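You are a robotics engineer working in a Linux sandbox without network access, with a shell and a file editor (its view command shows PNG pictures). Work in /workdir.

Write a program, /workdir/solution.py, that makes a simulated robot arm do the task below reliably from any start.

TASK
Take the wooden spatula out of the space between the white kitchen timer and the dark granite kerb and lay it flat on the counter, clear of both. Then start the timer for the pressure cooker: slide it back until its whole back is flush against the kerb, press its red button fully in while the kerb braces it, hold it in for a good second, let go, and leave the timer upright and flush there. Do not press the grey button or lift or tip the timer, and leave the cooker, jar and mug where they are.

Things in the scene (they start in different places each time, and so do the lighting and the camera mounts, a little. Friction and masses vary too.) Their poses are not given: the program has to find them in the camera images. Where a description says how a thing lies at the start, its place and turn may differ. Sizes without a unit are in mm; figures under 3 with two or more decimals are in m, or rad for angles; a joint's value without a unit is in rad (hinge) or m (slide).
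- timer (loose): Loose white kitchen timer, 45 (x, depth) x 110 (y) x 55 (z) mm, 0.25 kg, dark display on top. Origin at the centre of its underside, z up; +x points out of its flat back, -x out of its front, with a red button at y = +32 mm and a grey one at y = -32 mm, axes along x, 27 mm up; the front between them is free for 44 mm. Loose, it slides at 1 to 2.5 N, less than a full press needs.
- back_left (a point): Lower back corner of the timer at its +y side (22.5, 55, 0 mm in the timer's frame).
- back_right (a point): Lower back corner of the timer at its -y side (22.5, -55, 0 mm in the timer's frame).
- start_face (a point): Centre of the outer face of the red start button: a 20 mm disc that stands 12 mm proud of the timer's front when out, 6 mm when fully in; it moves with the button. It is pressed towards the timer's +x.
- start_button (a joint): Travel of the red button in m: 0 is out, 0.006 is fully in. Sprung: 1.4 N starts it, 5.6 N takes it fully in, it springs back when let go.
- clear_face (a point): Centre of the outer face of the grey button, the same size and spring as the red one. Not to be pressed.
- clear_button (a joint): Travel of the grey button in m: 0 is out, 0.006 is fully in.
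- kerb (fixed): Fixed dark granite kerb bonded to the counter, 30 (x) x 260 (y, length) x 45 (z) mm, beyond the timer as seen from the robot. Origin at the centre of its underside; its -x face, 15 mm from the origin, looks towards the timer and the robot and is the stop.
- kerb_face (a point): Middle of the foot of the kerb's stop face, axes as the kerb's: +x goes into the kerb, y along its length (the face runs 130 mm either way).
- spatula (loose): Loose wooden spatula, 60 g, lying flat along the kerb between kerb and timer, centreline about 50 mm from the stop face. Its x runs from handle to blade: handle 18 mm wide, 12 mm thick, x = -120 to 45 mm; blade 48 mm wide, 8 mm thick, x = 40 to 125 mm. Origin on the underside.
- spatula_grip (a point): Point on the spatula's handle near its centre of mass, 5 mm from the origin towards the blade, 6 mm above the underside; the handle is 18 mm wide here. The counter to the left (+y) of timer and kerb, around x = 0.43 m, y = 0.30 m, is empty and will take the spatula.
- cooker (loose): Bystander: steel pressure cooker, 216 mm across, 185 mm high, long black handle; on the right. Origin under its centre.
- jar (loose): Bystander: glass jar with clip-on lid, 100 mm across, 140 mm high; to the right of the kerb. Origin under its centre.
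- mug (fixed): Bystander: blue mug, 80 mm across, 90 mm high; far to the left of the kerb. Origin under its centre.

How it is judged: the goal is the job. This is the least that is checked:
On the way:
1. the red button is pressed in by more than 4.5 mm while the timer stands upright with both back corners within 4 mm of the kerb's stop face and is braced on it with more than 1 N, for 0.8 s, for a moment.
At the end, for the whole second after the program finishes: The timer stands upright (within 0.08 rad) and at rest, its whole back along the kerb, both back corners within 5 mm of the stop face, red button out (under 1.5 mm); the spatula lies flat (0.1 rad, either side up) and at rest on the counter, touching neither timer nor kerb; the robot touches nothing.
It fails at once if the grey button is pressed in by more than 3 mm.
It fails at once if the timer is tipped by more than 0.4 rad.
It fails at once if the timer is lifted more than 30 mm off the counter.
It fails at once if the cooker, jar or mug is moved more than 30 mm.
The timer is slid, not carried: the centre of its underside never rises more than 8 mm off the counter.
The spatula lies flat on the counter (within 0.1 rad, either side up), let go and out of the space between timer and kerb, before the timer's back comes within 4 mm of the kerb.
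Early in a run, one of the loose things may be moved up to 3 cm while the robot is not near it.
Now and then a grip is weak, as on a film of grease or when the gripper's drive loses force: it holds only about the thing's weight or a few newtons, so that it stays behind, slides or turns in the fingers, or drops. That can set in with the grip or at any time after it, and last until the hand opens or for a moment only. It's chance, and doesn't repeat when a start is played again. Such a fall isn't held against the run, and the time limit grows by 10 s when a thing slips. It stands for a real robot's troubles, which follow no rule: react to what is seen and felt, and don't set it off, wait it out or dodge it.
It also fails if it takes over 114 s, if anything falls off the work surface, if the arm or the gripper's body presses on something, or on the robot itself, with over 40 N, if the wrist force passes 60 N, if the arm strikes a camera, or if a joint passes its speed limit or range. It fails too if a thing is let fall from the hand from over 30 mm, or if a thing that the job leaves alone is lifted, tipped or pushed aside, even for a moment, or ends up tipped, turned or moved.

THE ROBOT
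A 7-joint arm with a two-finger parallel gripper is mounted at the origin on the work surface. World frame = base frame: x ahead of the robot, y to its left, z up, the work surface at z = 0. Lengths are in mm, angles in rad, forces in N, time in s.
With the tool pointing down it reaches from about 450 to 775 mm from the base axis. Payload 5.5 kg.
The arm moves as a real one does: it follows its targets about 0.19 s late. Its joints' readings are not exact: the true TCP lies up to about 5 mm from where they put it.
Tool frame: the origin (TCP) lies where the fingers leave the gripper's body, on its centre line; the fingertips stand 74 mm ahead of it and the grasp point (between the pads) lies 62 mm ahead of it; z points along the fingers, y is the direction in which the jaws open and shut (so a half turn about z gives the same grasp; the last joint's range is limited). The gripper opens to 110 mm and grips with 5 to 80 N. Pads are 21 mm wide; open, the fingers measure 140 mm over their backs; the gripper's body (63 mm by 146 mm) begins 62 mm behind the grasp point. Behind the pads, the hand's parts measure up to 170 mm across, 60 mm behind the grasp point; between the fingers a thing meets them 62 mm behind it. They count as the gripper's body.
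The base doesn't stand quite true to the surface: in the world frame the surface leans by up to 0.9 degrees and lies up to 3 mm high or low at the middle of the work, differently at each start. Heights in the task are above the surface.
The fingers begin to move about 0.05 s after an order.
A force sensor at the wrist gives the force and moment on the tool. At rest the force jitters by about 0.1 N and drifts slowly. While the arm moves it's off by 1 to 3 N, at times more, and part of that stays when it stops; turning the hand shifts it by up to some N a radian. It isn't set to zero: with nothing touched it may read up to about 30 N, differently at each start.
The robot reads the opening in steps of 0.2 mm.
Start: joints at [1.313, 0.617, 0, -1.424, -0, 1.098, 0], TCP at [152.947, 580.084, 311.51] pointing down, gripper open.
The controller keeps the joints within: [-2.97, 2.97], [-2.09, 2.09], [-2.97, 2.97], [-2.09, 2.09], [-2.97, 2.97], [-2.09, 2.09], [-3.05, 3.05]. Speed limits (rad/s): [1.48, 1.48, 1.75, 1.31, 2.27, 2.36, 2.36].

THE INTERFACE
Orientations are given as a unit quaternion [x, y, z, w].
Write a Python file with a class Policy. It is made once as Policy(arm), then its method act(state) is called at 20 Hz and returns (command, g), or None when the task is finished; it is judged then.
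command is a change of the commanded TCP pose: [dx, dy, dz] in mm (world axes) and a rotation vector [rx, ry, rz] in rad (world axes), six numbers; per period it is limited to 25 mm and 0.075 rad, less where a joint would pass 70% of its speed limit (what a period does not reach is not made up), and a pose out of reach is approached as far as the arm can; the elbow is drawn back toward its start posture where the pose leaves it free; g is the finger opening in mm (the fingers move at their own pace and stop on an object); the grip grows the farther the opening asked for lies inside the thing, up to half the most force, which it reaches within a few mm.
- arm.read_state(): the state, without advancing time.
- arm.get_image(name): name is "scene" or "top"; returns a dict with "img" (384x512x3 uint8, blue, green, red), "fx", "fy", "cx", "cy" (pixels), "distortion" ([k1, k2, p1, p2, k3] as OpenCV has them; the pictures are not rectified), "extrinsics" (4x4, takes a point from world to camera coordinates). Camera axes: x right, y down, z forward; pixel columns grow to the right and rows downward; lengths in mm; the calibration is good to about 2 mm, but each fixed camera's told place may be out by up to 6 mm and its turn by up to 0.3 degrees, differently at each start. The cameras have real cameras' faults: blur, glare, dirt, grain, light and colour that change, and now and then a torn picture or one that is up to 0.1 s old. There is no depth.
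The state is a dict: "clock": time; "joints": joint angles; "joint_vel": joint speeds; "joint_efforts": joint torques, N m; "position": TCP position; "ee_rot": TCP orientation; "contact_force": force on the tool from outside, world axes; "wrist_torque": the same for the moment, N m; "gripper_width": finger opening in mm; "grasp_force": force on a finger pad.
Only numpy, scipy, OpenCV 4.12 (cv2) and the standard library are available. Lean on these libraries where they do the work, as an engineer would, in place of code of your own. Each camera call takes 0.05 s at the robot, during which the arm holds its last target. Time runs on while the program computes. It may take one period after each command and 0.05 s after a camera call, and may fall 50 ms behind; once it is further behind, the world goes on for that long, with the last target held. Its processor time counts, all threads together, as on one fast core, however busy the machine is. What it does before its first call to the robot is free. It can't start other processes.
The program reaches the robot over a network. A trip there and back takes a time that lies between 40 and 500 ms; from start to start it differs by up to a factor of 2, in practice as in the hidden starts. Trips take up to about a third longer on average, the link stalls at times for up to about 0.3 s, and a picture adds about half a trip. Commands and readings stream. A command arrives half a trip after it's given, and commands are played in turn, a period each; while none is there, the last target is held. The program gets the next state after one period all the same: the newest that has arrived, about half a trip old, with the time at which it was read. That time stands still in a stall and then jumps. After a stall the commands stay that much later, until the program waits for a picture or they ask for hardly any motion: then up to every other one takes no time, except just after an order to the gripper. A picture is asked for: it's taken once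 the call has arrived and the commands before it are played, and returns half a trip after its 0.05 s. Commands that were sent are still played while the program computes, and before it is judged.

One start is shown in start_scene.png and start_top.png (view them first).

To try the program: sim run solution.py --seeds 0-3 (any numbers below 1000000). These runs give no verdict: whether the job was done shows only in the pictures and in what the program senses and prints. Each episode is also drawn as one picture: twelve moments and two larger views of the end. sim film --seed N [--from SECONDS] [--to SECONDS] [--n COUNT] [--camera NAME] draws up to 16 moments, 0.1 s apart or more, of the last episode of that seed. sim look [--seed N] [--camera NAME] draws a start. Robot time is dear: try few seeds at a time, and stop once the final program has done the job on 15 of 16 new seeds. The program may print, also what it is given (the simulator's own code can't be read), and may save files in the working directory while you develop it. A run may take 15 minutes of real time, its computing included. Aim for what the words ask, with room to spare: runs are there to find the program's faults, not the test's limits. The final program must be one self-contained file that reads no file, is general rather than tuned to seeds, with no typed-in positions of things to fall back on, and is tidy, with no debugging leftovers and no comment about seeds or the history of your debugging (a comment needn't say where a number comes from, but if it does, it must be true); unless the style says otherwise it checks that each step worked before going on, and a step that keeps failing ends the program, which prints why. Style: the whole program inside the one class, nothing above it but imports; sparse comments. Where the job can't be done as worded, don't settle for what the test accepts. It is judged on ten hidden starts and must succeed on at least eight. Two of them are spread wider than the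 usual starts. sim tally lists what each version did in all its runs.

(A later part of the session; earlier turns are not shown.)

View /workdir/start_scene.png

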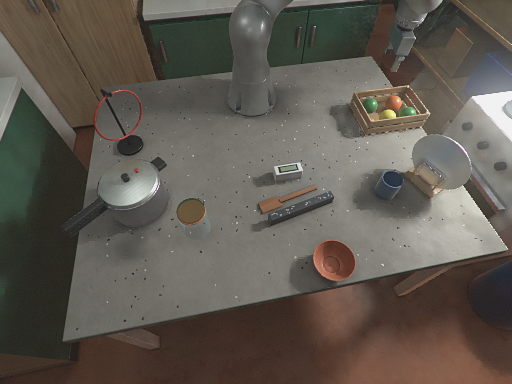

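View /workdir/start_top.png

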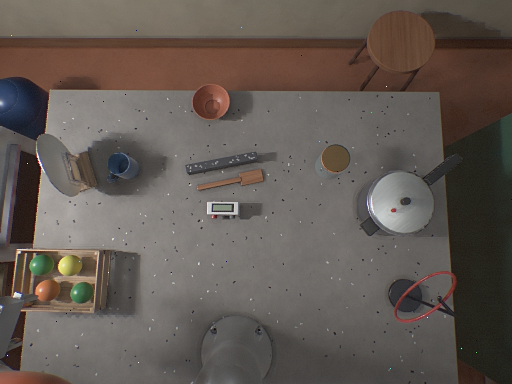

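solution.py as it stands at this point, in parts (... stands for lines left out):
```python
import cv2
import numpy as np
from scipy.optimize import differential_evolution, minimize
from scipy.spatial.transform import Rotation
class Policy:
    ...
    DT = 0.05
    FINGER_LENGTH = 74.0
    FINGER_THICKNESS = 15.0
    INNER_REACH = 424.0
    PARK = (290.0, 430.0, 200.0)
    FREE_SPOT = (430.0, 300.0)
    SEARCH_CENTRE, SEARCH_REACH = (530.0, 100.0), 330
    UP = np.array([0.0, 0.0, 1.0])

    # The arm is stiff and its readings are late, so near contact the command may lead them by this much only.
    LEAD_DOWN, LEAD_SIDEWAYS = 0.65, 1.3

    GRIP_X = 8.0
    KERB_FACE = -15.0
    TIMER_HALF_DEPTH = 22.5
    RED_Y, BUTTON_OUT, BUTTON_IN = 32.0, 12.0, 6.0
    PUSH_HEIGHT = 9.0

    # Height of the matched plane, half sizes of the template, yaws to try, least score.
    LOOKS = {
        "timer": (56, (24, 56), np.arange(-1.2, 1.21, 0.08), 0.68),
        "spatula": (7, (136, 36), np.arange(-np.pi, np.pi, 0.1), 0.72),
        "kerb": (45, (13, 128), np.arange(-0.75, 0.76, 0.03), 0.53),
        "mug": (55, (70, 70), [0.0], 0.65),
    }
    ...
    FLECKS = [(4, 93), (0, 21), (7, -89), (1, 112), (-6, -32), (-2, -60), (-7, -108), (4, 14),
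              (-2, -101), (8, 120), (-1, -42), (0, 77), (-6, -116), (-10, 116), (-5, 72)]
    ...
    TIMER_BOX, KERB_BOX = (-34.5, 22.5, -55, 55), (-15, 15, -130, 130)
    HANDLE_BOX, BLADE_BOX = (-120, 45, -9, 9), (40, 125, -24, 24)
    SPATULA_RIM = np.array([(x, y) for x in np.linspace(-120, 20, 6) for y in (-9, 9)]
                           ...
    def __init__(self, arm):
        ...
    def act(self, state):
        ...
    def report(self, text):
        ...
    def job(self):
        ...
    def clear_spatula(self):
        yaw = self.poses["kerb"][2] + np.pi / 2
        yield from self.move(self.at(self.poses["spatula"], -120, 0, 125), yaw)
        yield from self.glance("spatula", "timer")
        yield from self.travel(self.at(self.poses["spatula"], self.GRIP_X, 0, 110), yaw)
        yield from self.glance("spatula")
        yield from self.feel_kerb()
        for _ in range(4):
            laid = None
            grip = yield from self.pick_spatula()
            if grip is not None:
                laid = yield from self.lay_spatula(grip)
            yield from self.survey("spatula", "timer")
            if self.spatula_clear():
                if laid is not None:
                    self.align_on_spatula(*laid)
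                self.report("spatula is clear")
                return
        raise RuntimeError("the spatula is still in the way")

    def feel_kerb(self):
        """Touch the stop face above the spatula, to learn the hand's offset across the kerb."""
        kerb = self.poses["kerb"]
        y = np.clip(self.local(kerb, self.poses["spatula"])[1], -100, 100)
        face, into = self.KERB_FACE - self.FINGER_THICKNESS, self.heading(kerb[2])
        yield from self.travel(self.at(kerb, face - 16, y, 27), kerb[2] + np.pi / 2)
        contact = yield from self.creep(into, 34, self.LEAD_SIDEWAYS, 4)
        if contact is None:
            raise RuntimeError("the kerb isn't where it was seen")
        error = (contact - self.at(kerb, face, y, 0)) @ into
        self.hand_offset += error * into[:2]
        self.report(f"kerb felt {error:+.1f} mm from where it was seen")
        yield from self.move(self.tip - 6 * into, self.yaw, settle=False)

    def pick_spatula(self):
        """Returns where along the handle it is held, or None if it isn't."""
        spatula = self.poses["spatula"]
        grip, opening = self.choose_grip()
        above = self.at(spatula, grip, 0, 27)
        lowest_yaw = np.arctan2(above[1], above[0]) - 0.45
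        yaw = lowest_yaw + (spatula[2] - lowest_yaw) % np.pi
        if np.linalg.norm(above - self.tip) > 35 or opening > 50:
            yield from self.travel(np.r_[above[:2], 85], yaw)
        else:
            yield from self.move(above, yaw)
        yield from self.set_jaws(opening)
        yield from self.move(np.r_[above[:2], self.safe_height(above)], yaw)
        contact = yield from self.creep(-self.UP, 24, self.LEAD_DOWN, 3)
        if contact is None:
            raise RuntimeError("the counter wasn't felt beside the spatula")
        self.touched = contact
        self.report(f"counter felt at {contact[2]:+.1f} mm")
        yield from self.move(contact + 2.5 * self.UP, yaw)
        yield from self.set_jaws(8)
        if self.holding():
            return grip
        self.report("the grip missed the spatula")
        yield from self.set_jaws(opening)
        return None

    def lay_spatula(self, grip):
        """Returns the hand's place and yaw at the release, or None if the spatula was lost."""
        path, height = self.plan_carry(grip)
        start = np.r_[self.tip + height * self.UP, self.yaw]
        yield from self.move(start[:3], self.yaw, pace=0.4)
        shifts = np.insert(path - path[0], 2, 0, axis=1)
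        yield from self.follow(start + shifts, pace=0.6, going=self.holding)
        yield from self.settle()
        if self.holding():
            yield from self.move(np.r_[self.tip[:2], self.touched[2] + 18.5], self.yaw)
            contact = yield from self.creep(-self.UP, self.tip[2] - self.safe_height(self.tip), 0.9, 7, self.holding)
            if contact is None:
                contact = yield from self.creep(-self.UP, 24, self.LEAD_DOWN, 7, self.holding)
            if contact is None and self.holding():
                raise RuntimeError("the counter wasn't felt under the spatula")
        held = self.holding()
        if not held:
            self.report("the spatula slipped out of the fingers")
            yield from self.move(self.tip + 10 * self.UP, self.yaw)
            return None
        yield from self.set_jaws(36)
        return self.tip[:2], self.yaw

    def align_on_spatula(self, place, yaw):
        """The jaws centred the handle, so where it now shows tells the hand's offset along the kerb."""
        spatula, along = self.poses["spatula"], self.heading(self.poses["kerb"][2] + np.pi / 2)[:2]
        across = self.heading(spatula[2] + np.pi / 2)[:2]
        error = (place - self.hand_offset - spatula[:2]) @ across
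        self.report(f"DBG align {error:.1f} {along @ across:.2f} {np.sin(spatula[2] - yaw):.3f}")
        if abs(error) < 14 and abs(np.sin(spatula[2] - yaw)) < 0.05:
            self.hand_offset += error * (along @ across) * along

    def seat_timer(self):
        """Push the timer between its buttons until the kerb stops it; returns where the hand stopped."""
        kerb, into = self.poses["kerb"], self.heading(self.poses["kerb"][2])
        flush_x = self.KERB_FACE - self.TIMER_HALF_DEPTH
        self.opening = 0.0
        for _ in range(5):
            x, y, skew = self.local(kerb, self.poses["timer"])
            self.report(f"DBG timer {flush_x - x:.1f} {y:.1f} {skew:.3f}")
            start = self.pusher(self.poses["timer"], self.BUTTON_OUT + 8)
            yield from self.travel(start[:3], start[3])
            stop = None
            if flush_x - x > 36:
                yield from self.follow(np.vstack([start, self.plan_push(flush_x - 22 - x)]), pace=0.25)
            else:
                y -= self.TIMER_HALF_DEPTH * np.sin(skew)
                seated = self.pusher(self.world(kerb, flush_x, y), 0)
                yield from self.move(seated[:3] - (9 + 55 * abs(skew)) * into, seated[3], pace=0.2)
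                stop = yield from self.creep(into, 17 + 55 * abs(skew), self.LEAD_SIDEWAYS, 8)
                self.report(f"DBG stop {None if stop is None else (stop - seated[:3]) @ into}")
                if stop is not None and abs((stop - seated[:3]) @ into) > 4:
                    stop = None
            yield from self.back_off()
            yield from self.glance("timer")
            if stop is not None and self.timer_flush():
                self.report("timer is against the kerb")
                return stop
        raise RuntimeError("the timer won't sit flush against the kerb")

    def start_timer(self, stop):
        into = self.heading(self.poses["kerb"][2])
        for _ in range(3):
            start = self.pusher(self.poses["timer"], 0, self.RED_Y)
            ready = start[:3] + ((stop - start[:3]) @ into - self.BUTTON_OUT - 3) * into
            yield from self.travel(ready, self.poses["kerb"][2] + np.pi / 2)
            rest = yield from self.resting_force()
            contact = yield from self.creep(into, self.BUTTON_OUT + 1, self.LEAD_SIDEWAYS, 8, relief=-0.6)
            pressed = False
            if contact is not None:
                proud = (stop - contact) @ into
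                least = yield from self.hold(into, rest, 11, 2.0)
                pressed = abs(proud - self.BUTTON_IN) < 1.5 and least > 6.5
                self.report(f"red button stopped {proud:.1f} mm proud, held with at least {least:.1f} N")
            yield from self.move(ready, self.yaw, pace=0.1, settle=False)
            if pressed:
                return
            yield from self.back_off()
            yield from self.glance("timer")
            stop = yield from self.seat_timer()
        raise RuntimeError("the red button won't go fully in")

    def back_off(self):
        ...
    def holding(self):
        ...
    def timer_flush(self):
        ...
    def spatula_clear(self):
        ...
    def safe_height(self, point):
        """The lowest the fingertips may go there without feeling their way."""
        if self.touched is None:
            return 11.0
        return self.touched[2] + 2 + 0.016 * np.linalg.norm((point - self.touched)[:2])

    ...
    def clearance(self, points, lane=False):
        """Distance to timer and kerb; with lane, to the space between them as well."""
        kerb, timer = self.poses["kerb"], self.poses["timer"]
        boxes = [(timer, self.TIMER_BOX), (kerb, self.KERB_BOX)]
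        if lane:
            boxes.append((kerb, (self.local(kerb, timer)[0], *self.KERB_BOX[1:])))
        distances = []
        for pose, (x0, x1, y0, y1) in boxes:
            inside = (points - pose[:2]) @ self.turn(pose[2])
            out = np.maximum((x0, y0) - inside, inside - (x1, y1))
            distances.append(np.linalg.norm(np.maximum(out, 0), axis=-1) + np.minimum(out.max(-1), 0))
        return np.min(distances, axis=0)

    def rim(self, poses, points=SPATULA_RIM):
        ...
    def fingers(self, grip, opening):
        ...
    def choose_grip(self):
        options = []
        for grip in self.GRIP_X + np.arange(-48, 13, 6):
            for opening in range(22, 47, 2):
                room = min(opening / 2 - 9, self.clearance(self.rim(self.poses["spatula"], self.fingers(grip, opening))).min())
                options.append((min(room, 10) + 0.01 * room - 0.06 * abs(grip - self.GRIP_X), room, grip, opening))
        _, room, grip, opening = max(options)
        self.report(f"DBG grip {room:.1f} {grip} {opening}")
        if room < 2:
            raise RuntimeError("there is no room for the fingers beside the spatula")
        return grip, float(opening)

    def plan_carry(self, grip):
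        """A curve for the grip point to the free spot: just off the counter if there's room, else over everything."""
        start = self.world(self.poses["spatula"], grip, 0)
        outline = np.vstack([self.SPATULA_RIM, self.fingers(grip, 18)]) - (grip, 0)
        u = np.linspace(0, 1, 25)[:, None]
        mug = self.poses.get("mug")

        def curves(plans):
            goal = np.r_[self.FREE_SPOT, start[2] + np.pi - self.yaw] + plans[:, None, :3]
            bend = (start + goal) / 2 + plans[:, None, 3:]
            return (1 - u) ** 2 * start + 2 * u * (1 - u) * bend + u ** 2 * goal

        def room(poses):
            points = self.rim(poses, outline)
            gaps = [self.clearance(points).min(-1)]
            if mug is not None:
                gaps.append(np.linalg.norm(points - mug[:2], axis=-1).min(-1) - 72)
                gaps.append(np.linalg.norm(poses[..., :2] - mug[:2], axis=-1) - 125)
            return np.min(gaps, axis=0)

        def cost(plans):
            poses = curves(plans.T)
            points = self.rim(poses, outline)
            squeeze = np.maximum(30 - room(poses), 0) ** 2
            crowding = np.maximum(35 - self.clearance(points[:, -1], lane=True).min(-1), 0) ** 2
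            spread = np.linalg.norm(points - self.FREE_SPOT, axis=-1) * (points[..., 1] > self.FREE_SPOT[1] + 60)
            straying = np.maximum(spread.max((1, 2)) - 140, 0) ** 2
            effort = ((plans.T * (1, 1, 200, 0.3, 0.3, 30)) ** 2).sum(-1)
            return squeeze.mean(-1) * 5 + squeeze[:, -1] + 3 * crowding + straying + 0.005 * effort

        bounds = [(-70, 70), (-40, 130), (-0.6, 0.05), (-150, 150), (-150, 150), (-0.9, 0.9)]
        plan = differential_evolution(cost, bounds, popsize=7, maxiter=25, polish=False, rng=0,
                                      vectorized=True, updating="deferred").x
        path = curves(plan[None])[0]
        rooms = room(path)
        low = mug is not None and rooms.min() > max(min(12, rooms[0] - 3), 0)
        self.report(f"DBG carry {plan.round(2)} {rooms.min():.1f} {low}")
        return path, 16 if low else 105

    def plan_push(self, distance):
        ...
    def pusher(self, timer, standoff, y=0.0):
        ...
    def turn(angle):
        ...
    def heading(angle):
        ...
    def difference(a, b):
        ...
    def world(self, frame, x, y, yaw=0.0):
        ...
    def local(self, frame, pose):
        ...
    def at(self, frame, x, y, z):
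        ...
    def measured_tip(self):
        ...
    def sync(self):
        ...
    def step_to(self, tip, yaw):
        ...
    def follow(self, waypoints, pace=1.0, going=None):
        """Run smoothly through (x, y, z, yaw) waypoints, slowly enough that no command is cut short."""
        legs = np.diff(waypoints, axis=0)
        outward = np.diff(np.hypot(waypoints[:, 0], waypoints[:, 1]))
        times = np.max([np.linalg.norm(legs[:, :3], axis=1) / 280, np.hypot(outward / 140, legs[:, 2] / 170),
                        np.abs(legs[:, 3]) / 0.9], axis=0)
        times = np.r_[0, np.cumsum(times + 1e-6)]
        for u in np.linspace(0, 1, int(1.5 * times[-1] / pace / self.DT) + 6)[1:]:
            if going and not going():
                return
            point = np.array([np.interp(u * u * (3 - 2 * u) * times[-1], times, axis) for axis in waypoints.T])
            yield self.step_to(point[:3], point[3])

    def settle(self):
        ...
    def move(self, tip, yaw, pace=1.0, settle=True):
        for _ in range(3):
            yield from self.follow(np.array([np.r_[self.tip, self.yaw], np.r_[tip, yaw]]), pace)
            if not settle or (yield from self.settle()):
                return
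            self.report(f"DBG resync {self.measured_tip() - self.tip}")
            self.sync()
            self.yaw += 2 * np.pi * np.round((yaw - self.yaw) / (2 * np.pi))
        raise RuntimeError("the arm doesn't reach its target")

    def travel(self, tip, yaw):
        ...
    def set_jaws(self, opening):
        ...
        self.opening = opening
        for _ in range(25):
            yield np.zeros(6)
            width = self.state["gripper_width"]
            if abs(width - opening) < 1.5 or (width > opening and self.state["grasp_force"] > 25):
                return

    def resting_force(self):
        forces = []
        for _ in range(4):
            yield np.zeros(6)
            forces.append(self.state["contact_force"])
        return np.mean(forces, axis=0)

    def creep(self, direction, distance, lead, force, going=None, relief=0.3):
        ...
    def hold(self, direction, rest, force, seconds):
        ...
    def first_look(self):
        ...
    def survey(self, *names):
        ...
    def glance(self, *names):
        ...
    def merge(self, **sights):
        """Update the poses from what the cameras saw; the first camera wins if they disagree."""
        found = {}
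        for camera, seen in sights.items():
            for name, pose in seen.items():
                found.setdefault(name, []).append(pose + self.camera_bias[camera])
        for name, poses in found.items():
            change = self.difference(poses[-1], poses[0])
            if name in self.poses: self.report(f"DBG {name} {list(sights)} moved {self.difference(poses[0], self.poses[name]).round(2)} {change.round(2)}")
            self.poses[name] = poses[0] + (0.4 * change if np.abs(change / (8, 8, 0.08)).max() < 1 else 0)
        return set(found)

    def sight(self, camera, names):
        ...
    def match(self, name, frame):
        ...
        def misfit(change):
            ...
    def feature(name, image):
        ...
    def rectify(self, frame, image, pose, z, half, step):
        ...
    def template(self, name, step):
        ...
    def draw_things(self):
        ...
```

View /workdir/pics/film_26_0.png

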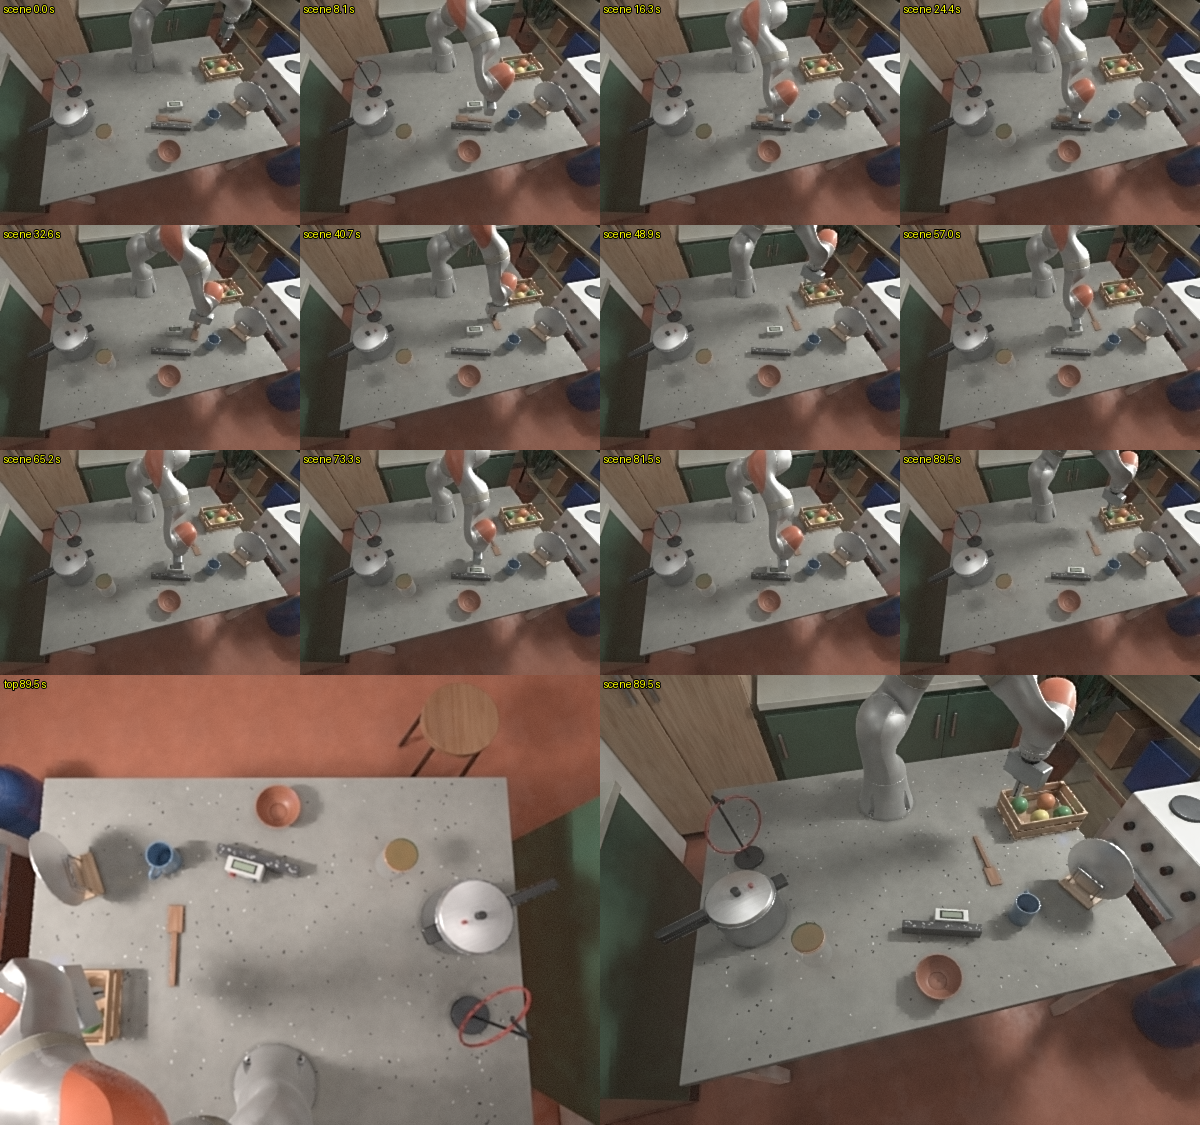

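```bash
cd /workdir; python3 - <<'E'
s=open('solution.py').read()
def R(a,b):
    global s
    assert s.count(a)==1,a
    s=s.replace(a,b)
R("0.65, 1.3\n","0.7, 1.6\n")
R('''            yield from self.survey("spatula", "timer")
            if self.spatula_clear():
''','''            if laid is None:
                yield from self.move(np.r_[self.tip[:2], 120], self.yaw)
                yield from self.glance("spatula")
                if not self.spatula_clear():
                    continue
            yield from self.survey("spatula", "timer")
            if self.spatula_clear():
''')
R(" > 35 or opening > 50:"," > 35:")
R("range(22, 47, 2)","range(22, 61, 2)")
a=s.index("        yield from self.settle()\n        if self.holding():"); b=s.index("        yield from self.set_jaws(36)")
s=s[:a]+'''        if self.holding():
            yield from self.ease_grip()
            yield from self.move(np.r_[self.tip[:2], self.safe_height(self.tip)], self.yaw, pace=0.3)
            contact = yield from self.creep(-self.UP, 24, self.LEAD_DOWN, 4, self.holding)
            if contact is None and self.holding():
                raise RuntimeError("the counter wasn't felt under the spatula")
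        if not self.holding():
            self.report("the spatula slipped out of the fingers")
            return None
'''+s[b:]
R('''    def resting_force(self):''','''    def ease_grip(self):
        """Hold lightly, so that a spatula that hangs lower than thought gives way when it meets the counter."""
        self.opening = self.state["gripper_width"]
        for period in range(1, 60):
            if self.state["grasp_force"] < 18 or not self.holding():
                self.report(f"DBG eased {period} {self.state['grasp_force']:.1f}")
                return
            if period % 14 == 0:
                self.opening += 0.15
            yield np.zeros(6)

    def resting_force(self):''')
R("pace=0.25)","pace=0.3)")
R("(9 + 55 * abs(skew)) * into, seated[3], pace=0.2)","(6 + 55 * abs(skew)) * into, seated[3], pace=0.25)")
R("17 + 55","12 + 55")
R("/ 280, np.hypot(outward / 140, legs[:, 2] / 170),","/ 350, np.hypot(outward / 165, legs[:, 2] / 210),")
R("np.abs(legs[:, 3]) / 0.9]","np.abs(legs[:, 3]) / 1.1]")
R("return 11.0","return 12.0")
R("max(min(12, rooms[0] - 3), 0)","max(min(7, rooms[0] - 3), 0)")
R('''*self.KERB_BOX[1:])))
''','''*self.KERB_BOX[1:])))
            boxes.append((timer, (-90, 0, -25, 25)))
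''')
R("with lane, to the space between them as well","with lane, also to the space that the push needs")
R("{plan.round(2)}","{plan.round(1).tolist()}")
R("moved {self.difference(poses[0], self.poses[name]).round(2)} {change.round(2)}","moved {self.difference(poses[0], self.poses[name]).round(2).tolist()} {change.round(2).tolist()}")
R('''if name in self.poses: self.report(''','''if name in self.poses and (np.abs(change[:2]).max()>2.5 or 3<np.abs(poses[0]-self.poses[name])[:2].max()): self.report(''')
open('solution.py','w').write(s)
E
sim run solution.py --seeds 2-7
```

```text
seed 2: ran (71.22 s, 1.8 s of it while the program computed)
  peaks (forces smoothed over 0.04 s; joint_speed as a share of its limit): {'wrist_N': 28.81, 'joint_speed': 0.49}
  printed:
      0.0 s: DBG first ['spatula', 'timer', 'kerb', 'mug'] ['spatula', 'timer', 'kerb'] {'spatula': [599.25, 14.6, -1.85], 'timer': [498.44, 43.79, -0.47], 'kerb': [661.49, -11.96, -0.25], 'mug': [633.94, 354.19, 0.0]}
     15.0 s: kerb felt -0.1 mm from where it was seen
     15.3 s: DBG grip 13.9 8.0 46
     24.0 s: counter felt at +2.6 mm
     25.0 s: DBG carry [-5.0, -14.7, 0.0, 115.2, 47.5, -0.7] 24.6 True
     31.0 s: DBG eased 7 11.4
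     37.8 s: DBG spatula ['top', 'scene'] moved [-175.93, 273.43, 1.85] [-1.72, -0.57, -0.01]
     37.8 s: DBG align -2.9 0.97 0.005
     37.8 s: spatula is clear
     37.8 s: DBG timer 134.3 13.8 -0.218
     48.9 s: DBG timer ['scene'] moved [106.46, -39.1, 0.22] [0.0, 0.0, 0.0]
     48.9 s: DBG timer 21.4 2.2 0.003
     54.9 s: DBG stop -0.018718852458120973
     56.4 s: DBG timer ['scene'] moved [21.41, -5.36, -0.01] [0.0, 0.0, 0.0]
     56.4 s: DBG gaps [-0.2 -1.1]
     56.4 s: timer is against the kerb
     63.6 s: red button stopped 5.9 mm proud, held with at least 8.4 N
     68.3 s: DBG gaps [-1.  -0.8]
     68.3 s: DBG gaps [-1.  -0.8]
     68.3 s: done
seed 3: ran (82.31 s, 1.96 s of it while the program computed)
  peaks (forces smoothed over 0.04 s; joint_speed as a share of its limit): {'wrist_N': 28.99, 'joint_speed': 0.49}
  printed:
      0.0 s: DBG first ['spatula', 'timer', 'kerb', 'mug'] ['spatula', 'timer', 'kerb'] {'spatula': [626.05, 0.82, -1.52], 'timer': [501.57, 13.66, -0.12], 'kerb': [688.17, 26.73, 0.04], 'mug': [664.41, 440.37, 0.0]}
     18.0 s: kerb felt +3.0 mm from where it was seen
     18.3 s: DBG grip 12.0 8.0 42
     28.3 s: counter felt at +2.1 mm
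     29.4 s: DBG carry [2.9, 7.9, -0.0, 23.5, 42.4, -0.6] 23.5 True
     35.0 s: DBG eased 8 12.4
     45.3 s: DBG spatula ['top', 'scene'] moved [-201.28, 303.41, 1.49] [1.37, -3.32, 0.0]
     45.3 s: DBG align 4.9 1.00 -0.000
     45.3 s: spatula is clear
     45.3 s: DBG timer 149.4 -4.7 -0.166
     57.7 s: DBG timer ['scene'] moved [128.78, -4.82, 0.16] [0.0, 0.0, 0.0]
     57.7 s: DBG timer 21.0 -15.3 -0.010
     64.4 s: DBG stop -0.28279439758898023
     66.0 s: DBG timer ['scene'] moved [21.7, 1.47, 0.01] [0.0, 0.0, 0.0]
     66.0 s: DBG gaps [-0.6 -0.8]
     66.0 s: timer is against the kerb
     74.0 s: red button stopped 5.6 mm proud, held with at least 8.8 N
     79.0 s: DBG spatula ['top', 'scene'] moved [-0.53, 1.4, 0.0] [1.31, -3.42, 0.0]
     79.0 s: DBG gaps [-1.  -1.2]
     79.0 s: DBG gaps [-1.  -1.2]
     79.0 s: done
seed 4: ran (75.46 s, 1.86 s of it while the program computed)
  peaks (forces smoothed over 0.04 s; joint_speed as a share of its limit): {'wrist_N': 28.1, 'joint_speed': 0.5}
  printed:
      0.0 s: DBG first ['spatula', 'timer', 'kerb', 'mug'] ['spatula', 'timer', 'kerb'] {'spatula': [641.14, -34.89, -1.83], 'timer': [533.89, -17.02, -0.42], 'kerb': [701.44, -53.95, -0.26], 'mug': [647.84, 404.44, 0.0]}
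     18.0 s: kerb felt +9.1 mm from where it was seen
     18.3 s: DBG grip 12.0 8.0 42
     25.7 s: counter felt at +4.2 mm
     26.7 s: DBG carry [10.6, 3.1, 0.0, 110.8, 85.8, -0.7] 24.2 True
     32.9 s: DBG eased 7 9.6
     41.4 s: DBG spatula ['top', 'scene'] moved [-206.25, 335.69, 1.83] [-4.55, 1.01, 0.0]
     41.4 s: DBG align 1.8 0.97 0.013
     41.4 s: spatula is clear
     41.4 s: DBG timer 134.0 -6.6 -0.163
     52.8 s: DBG timer ['scene'] moved [106.51, -37.09, 0.16] [0.0, 0.0, 0.0]
     52.8 s: DBG timer 21.5 -15.5 -0.002
     58.8 s: DBG stop 0.06763834434043246
     60.3 s: DBG timer ['scene'] moved [21.81, -5.67, -0.01] [0.0, 0.0, 0.0]
     60.3 s: DBG gaps [-0.2 -1.8]
     60.3 s: timer is against the kerb
     67.4 s: red button stopped 6.0 mm proud, held with at least 8.3 N
     72.5 s: DBG spatula ['top', 'scene'] moved [1.88, -0.32, -0.0] [-4.56, 0.93, 0.0]
     72.5 s: DBG gaps [-1.  -1.3]
     72.5 s: DBG gaps [-1.  -1.3]
     72.5 s: done
seed 5: ran (77.04 s, 1.92 s of it while the program computed)
  peaks (forces smoothed over 0.04 s; joint_speed as a share of its limit): {'wrist_N': 30.8, 'joint_speed': 0.5}
  printed:
      0.0 s: DBG first ['spatula', 'timer', 'kerb', 'mug'] ['spatula', 'timer', 'kerb'] {'spatula': [616.65, 77.6, -1.73], 'timer': [492.13, 55.96, -0.36], 'kerb': [679.85, 37.75, -0.14], 'mug': [694.87, 372.99, 0.0]}
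     18.0 s: kerb felt +4.4 mm from where it was seen
     18.3 s: DBG grip 14.0 8.0 46
     27.3 s: counter felt at +3.2 mm
     28.4 s: DBG carry [4.0, 1.3, -0.0, 27.3, 29.5, -0.2] 28.9 True
     34.1 s: DBG eased 9 9.2
     40.8 s: DBG spatula ['top', 'scene'] moved [-190.39, 223.24, 1.71] [-3.61, -1.44, -0.01]
     40.8 s: DBG align 1.5 0.99 0.010
     40.8 s: spatula is clear
     40.8 s: DBG timer 151.0 -7.3 -0.221
     52.8 s: DBG timer ['scene'] moved [127.64, -31.61, 0.21] [0.0, 0.0, 0.0]
     52.8 s: DBG timer 20.2 -21.4 -0.008
     59.6 s: DBG stop 0.30423706223060015
     61.2 s: DBG timer ['scene'] moved [22.56, -2.94, 0.0] [0.0, 0.0, 0.0]
     61.2 s: DBG gaps [-2.3 -2.7]
     61.2 s: timer is against the kerb
     69.0 s: red button stopped 6.0 mm proud, held with at least 8.3 N
     73.8 s: DBG spatula ['top', 'scene'] moved [1.36, 0.64, 0.0] [-3.37, -1.48, -0.01]
     73.8 s: DBG gaps [-1.5 -1.6]
     73.8 s: DBG gaps [-1.5 -1.6]
     73.8 s: done
seed 6: ran (81.23 s, 1.87 s of it while the program computed)
  peaks (forces smoothed over 0.04 s; joint_speed as a share of its limit): {'wrist_N': 29.06, 'joint_speed': 0.49}
  printed:
      0.0 s: DBG first ['spatula', 'timer', 'kerb', 'mug'] ['spatula', 'timer', 'kerb'] {'spatula': [588.66, -36.87, -1.61], 'timer': [496.23, 0.68, -0.16], 'kerb': [654.74, -20.12, -0.07], 'mug': [699.15, 394.61, 0.0]}
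     19.2 s: kerb felt +5.0 mm from where it was seen
     19.5 s: DBG grip 12.0 8.0 42
     28.6 s: counter felt at +3.9 mm
     29.8 s: DBG carry [17.7, 17.4, -0.1, 65.3, 108.5, -0.9] 21.4 True
     36.2 s: DBG eased 9 10.5
     43.8 s: DBG spatula ['top', 'scene'] moved [-149.6, 352.64, 1.54] [-0.55, 0.96, -0.01]
     43.8 s: DBG align 1.7 1.00 0.009
     43.8 s: spatula is clear
     43.8 s: DBG timer 122.1 9.2 -0.085
     55.7 s: DBG timer ['scene'] moved [100.29, -11.5, 0.09] [0.0, 0.0, 0.0]
     55.7 s: DBG timer 21.3 5.0 0.008
     62.7 s: DBG stop 0.08905680406275882
     64.3 s: DBG timer ['scene'] moved [22.65, -1.54, -0.0] [0.0, 0.0, 0.0]
     64.3 s: DBG gaps [-1.7 -1.1]
     64.3 s: timer is against the kerb
     72.8 s: red button stopped 5.8 mm proud, held with at least 7.6 N
     77.7 s: DBG gaps [-0.9 -1.2]
     77.7 s: DBG gaps [-0.9 -1.2]
     77.7 s: done
seed 7: ran (71.92 s, 1.86 s of it while the program computed)
  peaks (forces smoothed over 0.04 s; joint_speed as a share of its limit): {'wrist_N': 27.92, 'joint_speed': 0.51}
  printed:
      0.0 s: DBG first ['spatula', 'timer', 'kerb', 'mug'] ['spatula', 'timer', 'kerb'] {'spatula': [651.53, 9.12, -1.76], 'timer': [539.17, 52.35, 0.0], 'kerb': [714.53, -0.36, -0.17], 'mug': [617.07, 361.78, 0.0]}
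     17.1 s: kerb felt +6.1 mm from where it was seen
     17.5 s: DBG grip 12.0 8.0 42
     24.0 s: counter felt at +5.7 mm
     25.0 s: DBG carry [-10.6, -23.6, -0.1, 68.4, 118.8, -0.1] 24.7 True
     30.5 s: DBG eased 7 10.6
     37.9 s: DBG spatula ['top', 'scene'] moved [-239.54, 266.58, 1.69] [-0.4, 3.12, -0.01]
     37.9 s: DBG align 0.0 0.99 0.000
     37.9 s: spatula is clear
     37.9 s: DBG timer 144.2 22.9 0.168
     49.5 s: DBG timer ['scene'] moved [122.6, -10.62, -0.17] [0.0, 0.0, 0.0]
     49.5 s: DBG timer 21.5 32.8 0.003
     55.5 s: DBG stop -0.10405534623183128
     57.0 s: DBG timer ['scene'] moved [21.95, -3.59, -0.01] [0.0, 0.0, 0.0]
     57.0 s: DBG gaps [-0.5 -1. ]
     57.0 s: timer is against the kerb
     64.3 s: red button stopped 5.7 mm proud, held with at least 8.8 N
     69.1 s: DBG spatula ['top', 'scene'] moved [0.14, -1.24, 0.0] [-0.43, 3.18, -0.01]
     69.1 s: DBG gaps [-0.7 -0.7]
     69.1 s: DBG gaps [-0.7 -0.7]
     69.1 s: done
seed 2 drawn, picture: /workdir/pics/film_32_2.png
seed 3 drawn, picture: /workdir/pics/film_32_3.png
seed 4 drawn, picture: /workdir/pics/film_32_4.png
seed 5 drawn, picture: /workdir/pics/film_32_5.png
seed 6 drawn, picture: /workdir/pics/film_32_6.png
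seed 7 drawn, picture: /workdir/pics/film_32_7.png
6 run
```

```bash
cd /workdir; python3 - <<'E'
s=open('solution.py').read()
s=s.replace("face - 16, y","face - 14, y").replace("relief=-0.6","relief=-0.7").replace("rest, 11, 2.0","rest, 12, 2.0")
open('solution.py','w').write(s)
E
cat > inj.txt <<'E'

Base = Policy
class Policy(Base):
    count=0; k=0; AT=int(__AT__)
    def lay_spatula(self, grip):
        self.count+=1
        for i,c in enumerate(self.wrap(grip)):
            if self.count==1:
                if i==self.AT: self.opening=30.
                if i==self.AT+8: self.opening=8.
            yield c
        return self.res
    def wrap(self,grip):
        self.res=yield from Base.lay_spatula(self,grip)
    def seat_timer(self):
        self.INNER_REACH=__R__
        return (yield from Base.seat_timer(self))
E
mk(){ cat solution.py > $1; sed "s/__AT__/$2/;s/__R__/$3/" inj.txt >> $1; }
mk t_a.py 42 480; mk t_b.py 8 424; sim run t_a.py --seeds 8-9; sim run t_b.py --seeds 10
```

```text
seed 8: ran (49.08 s, 1.36 s of it while the program computed)
  peaks (forces smoothed over 0.04 s; joint_speed as a share of its limit): {'wrist_N': 37.77, 'joint_speed': 0.41}
  printed:
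      0.0 s: DBG first ['spatula', 'timer', 'kerb', 'mug'] ['spatula', 'timer', 'kerb'] {'spatula': [560.48, 62.19, -1.42], 'timer': [468.1, 41.05, 0.11], 'kerb': [627.07, 74.03, 0.17], 'mug': [679.52, 365.66, 0.0]}
     14.7 s: kerb felt +1.6 mm from where it was seen
     15.0 s: DBG grip 14.0 8.0 46
     24.0 s: counter felt at +1.4 mm
     25.0 s: DBG carry [-27.9, 14.4, -0.0, 25.6, 56.2, -0.7] 28.6 True
     27.5 s: the spatula slipped out of the fingers
     29.0 s: DBG spatula ['scene'] moved [-19.87, 60.54, 0.02] [0.0, 0.0, 0.0]
     29.0 s: DBG grip 17.3 8.0 54
     34.6 s: counter felt at +1.4 mm
     35.5 s: DBG carry [-13.1, -2.3, -0.1, -8.0, 96.9, -0.4] 28.2 True
     40.5 s: DBG eased 9 16.8
     43.0 s: DBG resync [0.27276667 0.00854024 0.64360006]
     45.3 s: DBG resync [0.31832737 0.0222041  0.05703152]
     47.5 s: DBG resync [0.28329535 0.03367286 0.06116958]
     47.5 s: giving up: the arm doesn't reach its target
seed 9: ran (89.96 s, 2.08 s of it while the program computed)
  peaks (forces smoothed over 0.04 s; joint_speed as a share of its limit): {'wrist_N': 28.0, 'joint_speed': 0.49}
  printed:
      0.0 s: DBG first ['spatula', 'timer', 'kerb', 'mug'] ['spatula', 'timer', 'kerb'] {'spatula': [643.97, -27.54, -1.45], 'timer': [541.88, -15.05, 0.37], 'kerb': [711.16, -13.75, 0.16], 'mug': [686.52, 377.62, 0.0]}
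     15.9 s: kerb felt -1.2 mm from where it was seen
     16.2 s: DBG grip 14.4 8.0 48
     27.2 s: counter felt at +0.3 mm
     28.4 s: DBG carry [0.6, -0.2, -0.0, 24.8, 13.6, -0.1] 29.4 True
     31.0 s: the spatula slipped out of the fingers
     32.6 s: DBG spatula ['scene'] moved [-40.64, 78.19, 0.26] [0.0, 0.0, 0.0]
     32.6 s: DBG grip 17.0 8.0 52
     39.6 s: counter felt at +0.1 mm
     40.8 s: DBG carry [0.7, 4.9, 0.0, 14.2, 3.7, -0.1] 29.8 True
     45.3 s: DBG eased 8 9.8
     53.5 s: DBG spatula ['top', 'scene'] moved [-177.21, 255.34, 1.2] [-0.51, -0.38, -0.01]
     53.5 s: DBG align -1.1 0.99 0.008
     53.5 s: spatula is clear
     53.5 s: DBG timer 129.8 25.6 0.213
     65.8 s: DBG timer ['scene'] moved [105.89, 27.71, -0.21] [0.0, 0.0, 0.0]
     65.8 s: DBG timer 20.8 36.1 0.001
     72.4 s: DBG stop -0.2237504668525218
     74.0 s: DBG timer ['scene'] moved [21.98, 3.75, -0.0] [0.0, 0.0, 0.0]
     74.0 s: DBG gaps [-1.4 -1.5]
     74.0 s: timer is against the kerb
     81.8 s: red button stopped 6.1 mm proud, held with at least 9.2 N
     86.7 s: DBG gaps [-1.2 -1.1]
     86.7 s: DBG gaps [-1.2 -1.1]
     86.7 s: done
seed 8 drawn, picture: /workdir/pics/film_34_8.png
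seed 9 drawn, picture: /workdir/pics/film_34_9.png
2 run
seed 10: ran (80.02 s, 2.01 s of it while the program computed)
  peaks (forces smoothed over 0.04 s; joint_speed as a share of its limit): {'wrist_N': 27.36, 'joint_speed': 0.5}
  printed:
      0.0 s: DBG first ['spatula', 'timer', 'kerb', 'mug'] ['spatula', 'timer', 'kerb'] {'spatula': [572.1, -93.45, -1.8], 'timer': [456.46, -118.87, -0.04], 'kerb': [630.99, -135.73, -0.22], 'mug': [626.47, 384.97, 0.0]}
     15.7 s: kerb felt +3.8 mm from where it was seen
     16.0 s: DBG grip 13.7 8.0 46
     23.9 s: counter felt at +3.0 mm
     24.9 s: DBG carry [-2.6, -1.3, 0.0, -12.3, 7.0, -0.0] 27.7 True
     25.9 s: the spatula slipped out of the fingers
     27.5 s: DBG grip 14.0 8.0 46
     32.6 s: counter felt at +3.0 mm
     33.7 s: DBG carry [-1.8, -0.7, -0.0, -3.4, -5.5, -0.0] 28.3 True
     39.4 s: DBG eased 6 15.1
     45.7 s: DBG spatula ['top', 'scene'] moved [-144.98, 394.47, 1.79] [-1.99, -0.02, -0.01]
     45.7 s: DBG align -2.4 0.98 0.013
     45.7 s: spatula is clear
     45.7 s: DBG timer 136.5 -21.0 0.176
     57.4 s: DBG timer ['scene'] moved [115.01, -16.18, -0.17] [0.0, 0.0, 0.0]
     57.4 s: DBG timer 20.7 -12.1 0.004
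     63.5 s: DBG stop 0.1485941371012745
     65.0 s: DBG timer ['scene'] moved [22.37, -5.0, -0.0] [0.0, 0.0, 0.0]
     65.0 s: DBG gaps [-2.3 -2. ]
     65.0 s: timer is against the kerb
     72.0 s: red button stopped 6.1 mm proud, held with at least 8.9 N
     77.2 s: DBG gaps [-1.5 -1.1]
     77.2 s: DBG gaps [-1.5 -1.1]
     77.2 s: done
seed 10 drawn, picture: /workdir/pics/film_35_10.png
1 run
```

```bash
cd /workdir; python3 - <<'E'
s=open('solution.py').read()
def R(a,b):
    global s
    assert s.count(a)==1,a
    s=s.replace(a,b)
a=s.index("            yield from self.ease_grip()"); b=s.index('        if not self.holding():\n            self.report("the spatula slipped')
s=s[:a]+"            yield from self.set_down()\n"+s[b:]
R('''    def align_on_spatula(''','''    def set_down(self):
        yield from self.ease_grip()
        near = self.safe_height(self.tip) + self.GRIP_HEIGHT
        yield from self.move(np.r_[self.tip[:2], min(self.tip[2], near + 12)], self.yaw, pace=0.4)
        for distance, lead, force in ((self.tip[2] - near, 3, 7), (26, self.LEAD_DOWN, 4)):
            if (yield from self.creep(-self.UP, distance, lead, force, self.holding)) is not None:
                return
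        if self.holding():
            raise RuntimeError("the counter wasn't felt under the spatula")

    def align_on_spatula(''')
R("contact + 2.5 * self.UP","contact + self.GRIP_HEIGHT * self.UP")
R("    GRIP_X = 8.0\n","    GRIP_X, GRIP_HEIGHT = 8.0, 2.5\n")
R("+ 2 + 0.016 *","+ 2 + 0.018 *")
R('self.opening = self.state["gripper_width"]\n','self.opening = self.state["gripper_width"] + 0.05\n')
R('["grasp_force"] < 18','["grasp_force"] < 14')
R("return path, 16 if low","return path, 18 if low")
open('solution.py','w').write(s)
E
sim film --seed 9 --from 58 --to 82 --n 16 --camera scene
mk(){ cat solution.py > $1; sed "s/__AT__/$2/;s/__R__/$3/" inj.txt >> $1; }
mk t_a.py 42 470; sim run t_a.py --seeds 8
```

```text
picture: /workdir/pics/part_0_9.png
seed 8: ran (92.88 s, 2.26 s of it while the program computed)
  peaks (forces smoothed over 0.04 s; joint_speed as a share of its limit): {'wrist_N': 28.43, 'joint_speed': 0.49}
  printed:
      0.0 s: DBG first ['spatula', 'timer', 'kerb', 'mug'] ['spatula', 'timer', 'kerb'] {'spatula': [560.48, 62.24, -1.42], 'timer': [468.1, 41.04, 0.1], 'kerb': [627.07, 74.03, 0.17], 'mug': [679.43, 365.65, 0.0]}
     14.5 s: kerb felt +1.6 mm from where it was seen
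     14.8 s: DBG grip 14.0 8.0 46
     23.6 s: counter felt at +1.4 mm
     24.6 s: DBG carry [-19.8, 3.6, -0.0, 25.9, 64.7, -0.9] 27.8 True
     27.2 s: the spatula slipped out of the fingers
     28.9 s: DBG spatula ['scene'] moved [-22.43, 73.39, -0.0] [0.0, 0.0, 0.0]
     28.9 s: DBG grip 18.2 8.0 56
     35.0 s: counter felt at +1.4 mm
     36.0 s: DBG carry [-20.1, 0.9, -0.1, 9.1, 69.0, -0.5] 29.2 True
     39.1 s: the spatula slipped out of the fingers
     40.6 s: DBG spatula ['scene'] moved [-70.07, 124.32, 0.5] [0.0, 0.0, 0.0]
     40.6 s: DBG grip 21.0 8.0 60
     47.2 s: counter felt at +1.6 mm
     48.2 s: DBG carry [1.7, -0.4, -0.0, -11.9, 11.6, -0.1] 29.6 True
     51.9 s: DBG eased 6 11.3
     60.3 s: DBG spatula ['top', 'scene'] moved [-48.87, 36.95, 0.91] [1.52, -3.55, -0.0]
     60.3 s: DBG align 4.4 0.98 0.008
     60.3 s: spatula is clear
     60.3 s: DBG timer 124.7 -5.9 -0.064
     71.1 s: DBG timer ['scene'] moved [102.99, 14.4, 0.06] [0.0, 0.0, 0.0]
     71.1 s: DBG timer 20.7 -9.0 -0.003
     76.9 s: DBG stop -0.0948293201429271
     78.4 s: DBG timer ['scene'] moved [21.73, 3.68, 0.01] [0.0, 0.0, 0.0]
     78.4 s: DBG gaps [-1.5 -1.1]
     78.4 s: timer is against the kerb
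     85.4 s: red button stopped 5.9 mm proud, held with at least 9.2 N
     90.0 s: DBG spatula ['top', 'scene'] moved [-0.77, 1.44, 0.0] [1.57, -3.52, -0.0]
     90.0 s: DBG gaps [-1.4 -1.5]
     90.0 s: DBG gaps [-1.4 -1.5]
     90.0 s: done
seed 8 drawn, picture: /workdir/pics/film_36_8.png
1 run
```

View /workdir/pics/part_0_9.png

```bash
cd /workdir; sim film --seed 8 --from 64 --to 70 --n 6 --camera scene
```

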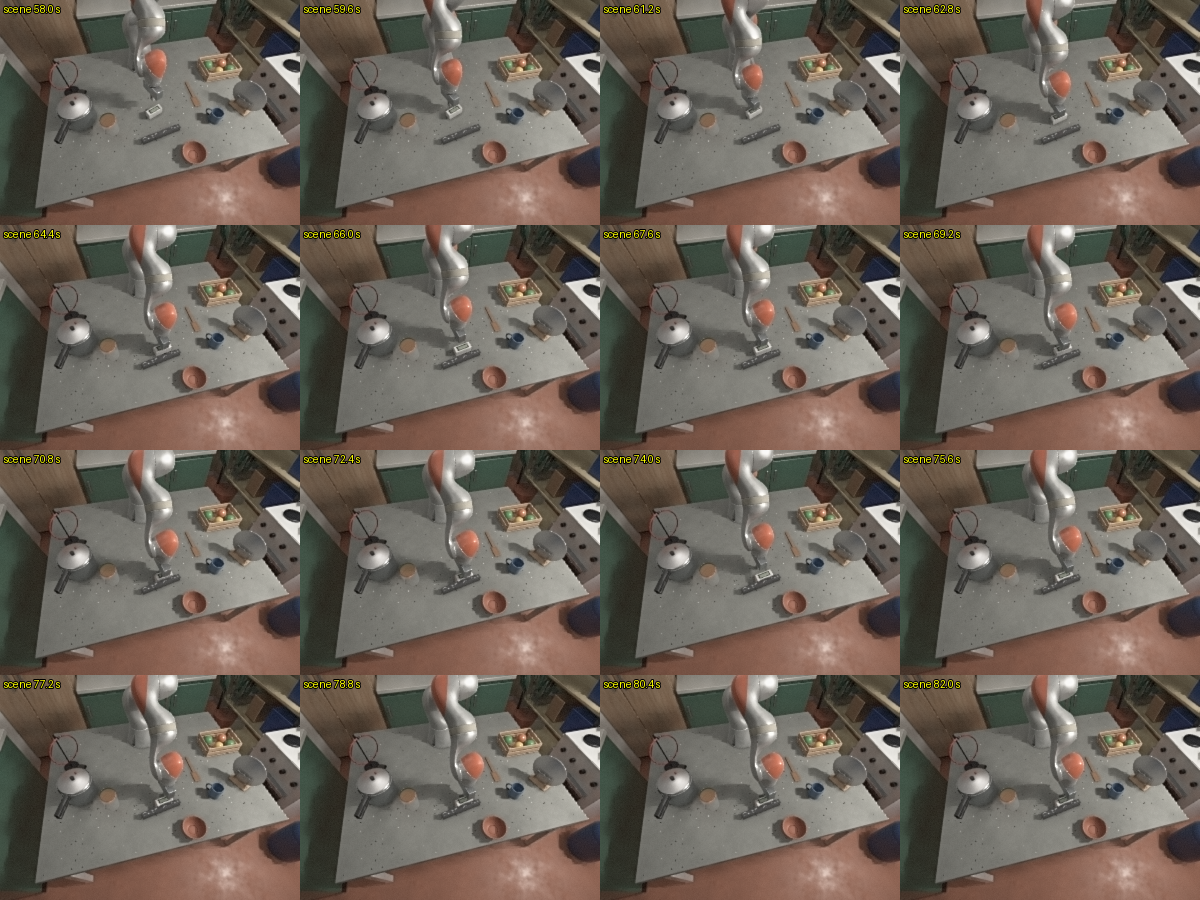

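```text
picture: /workdir/pics/part_1_8.png
```

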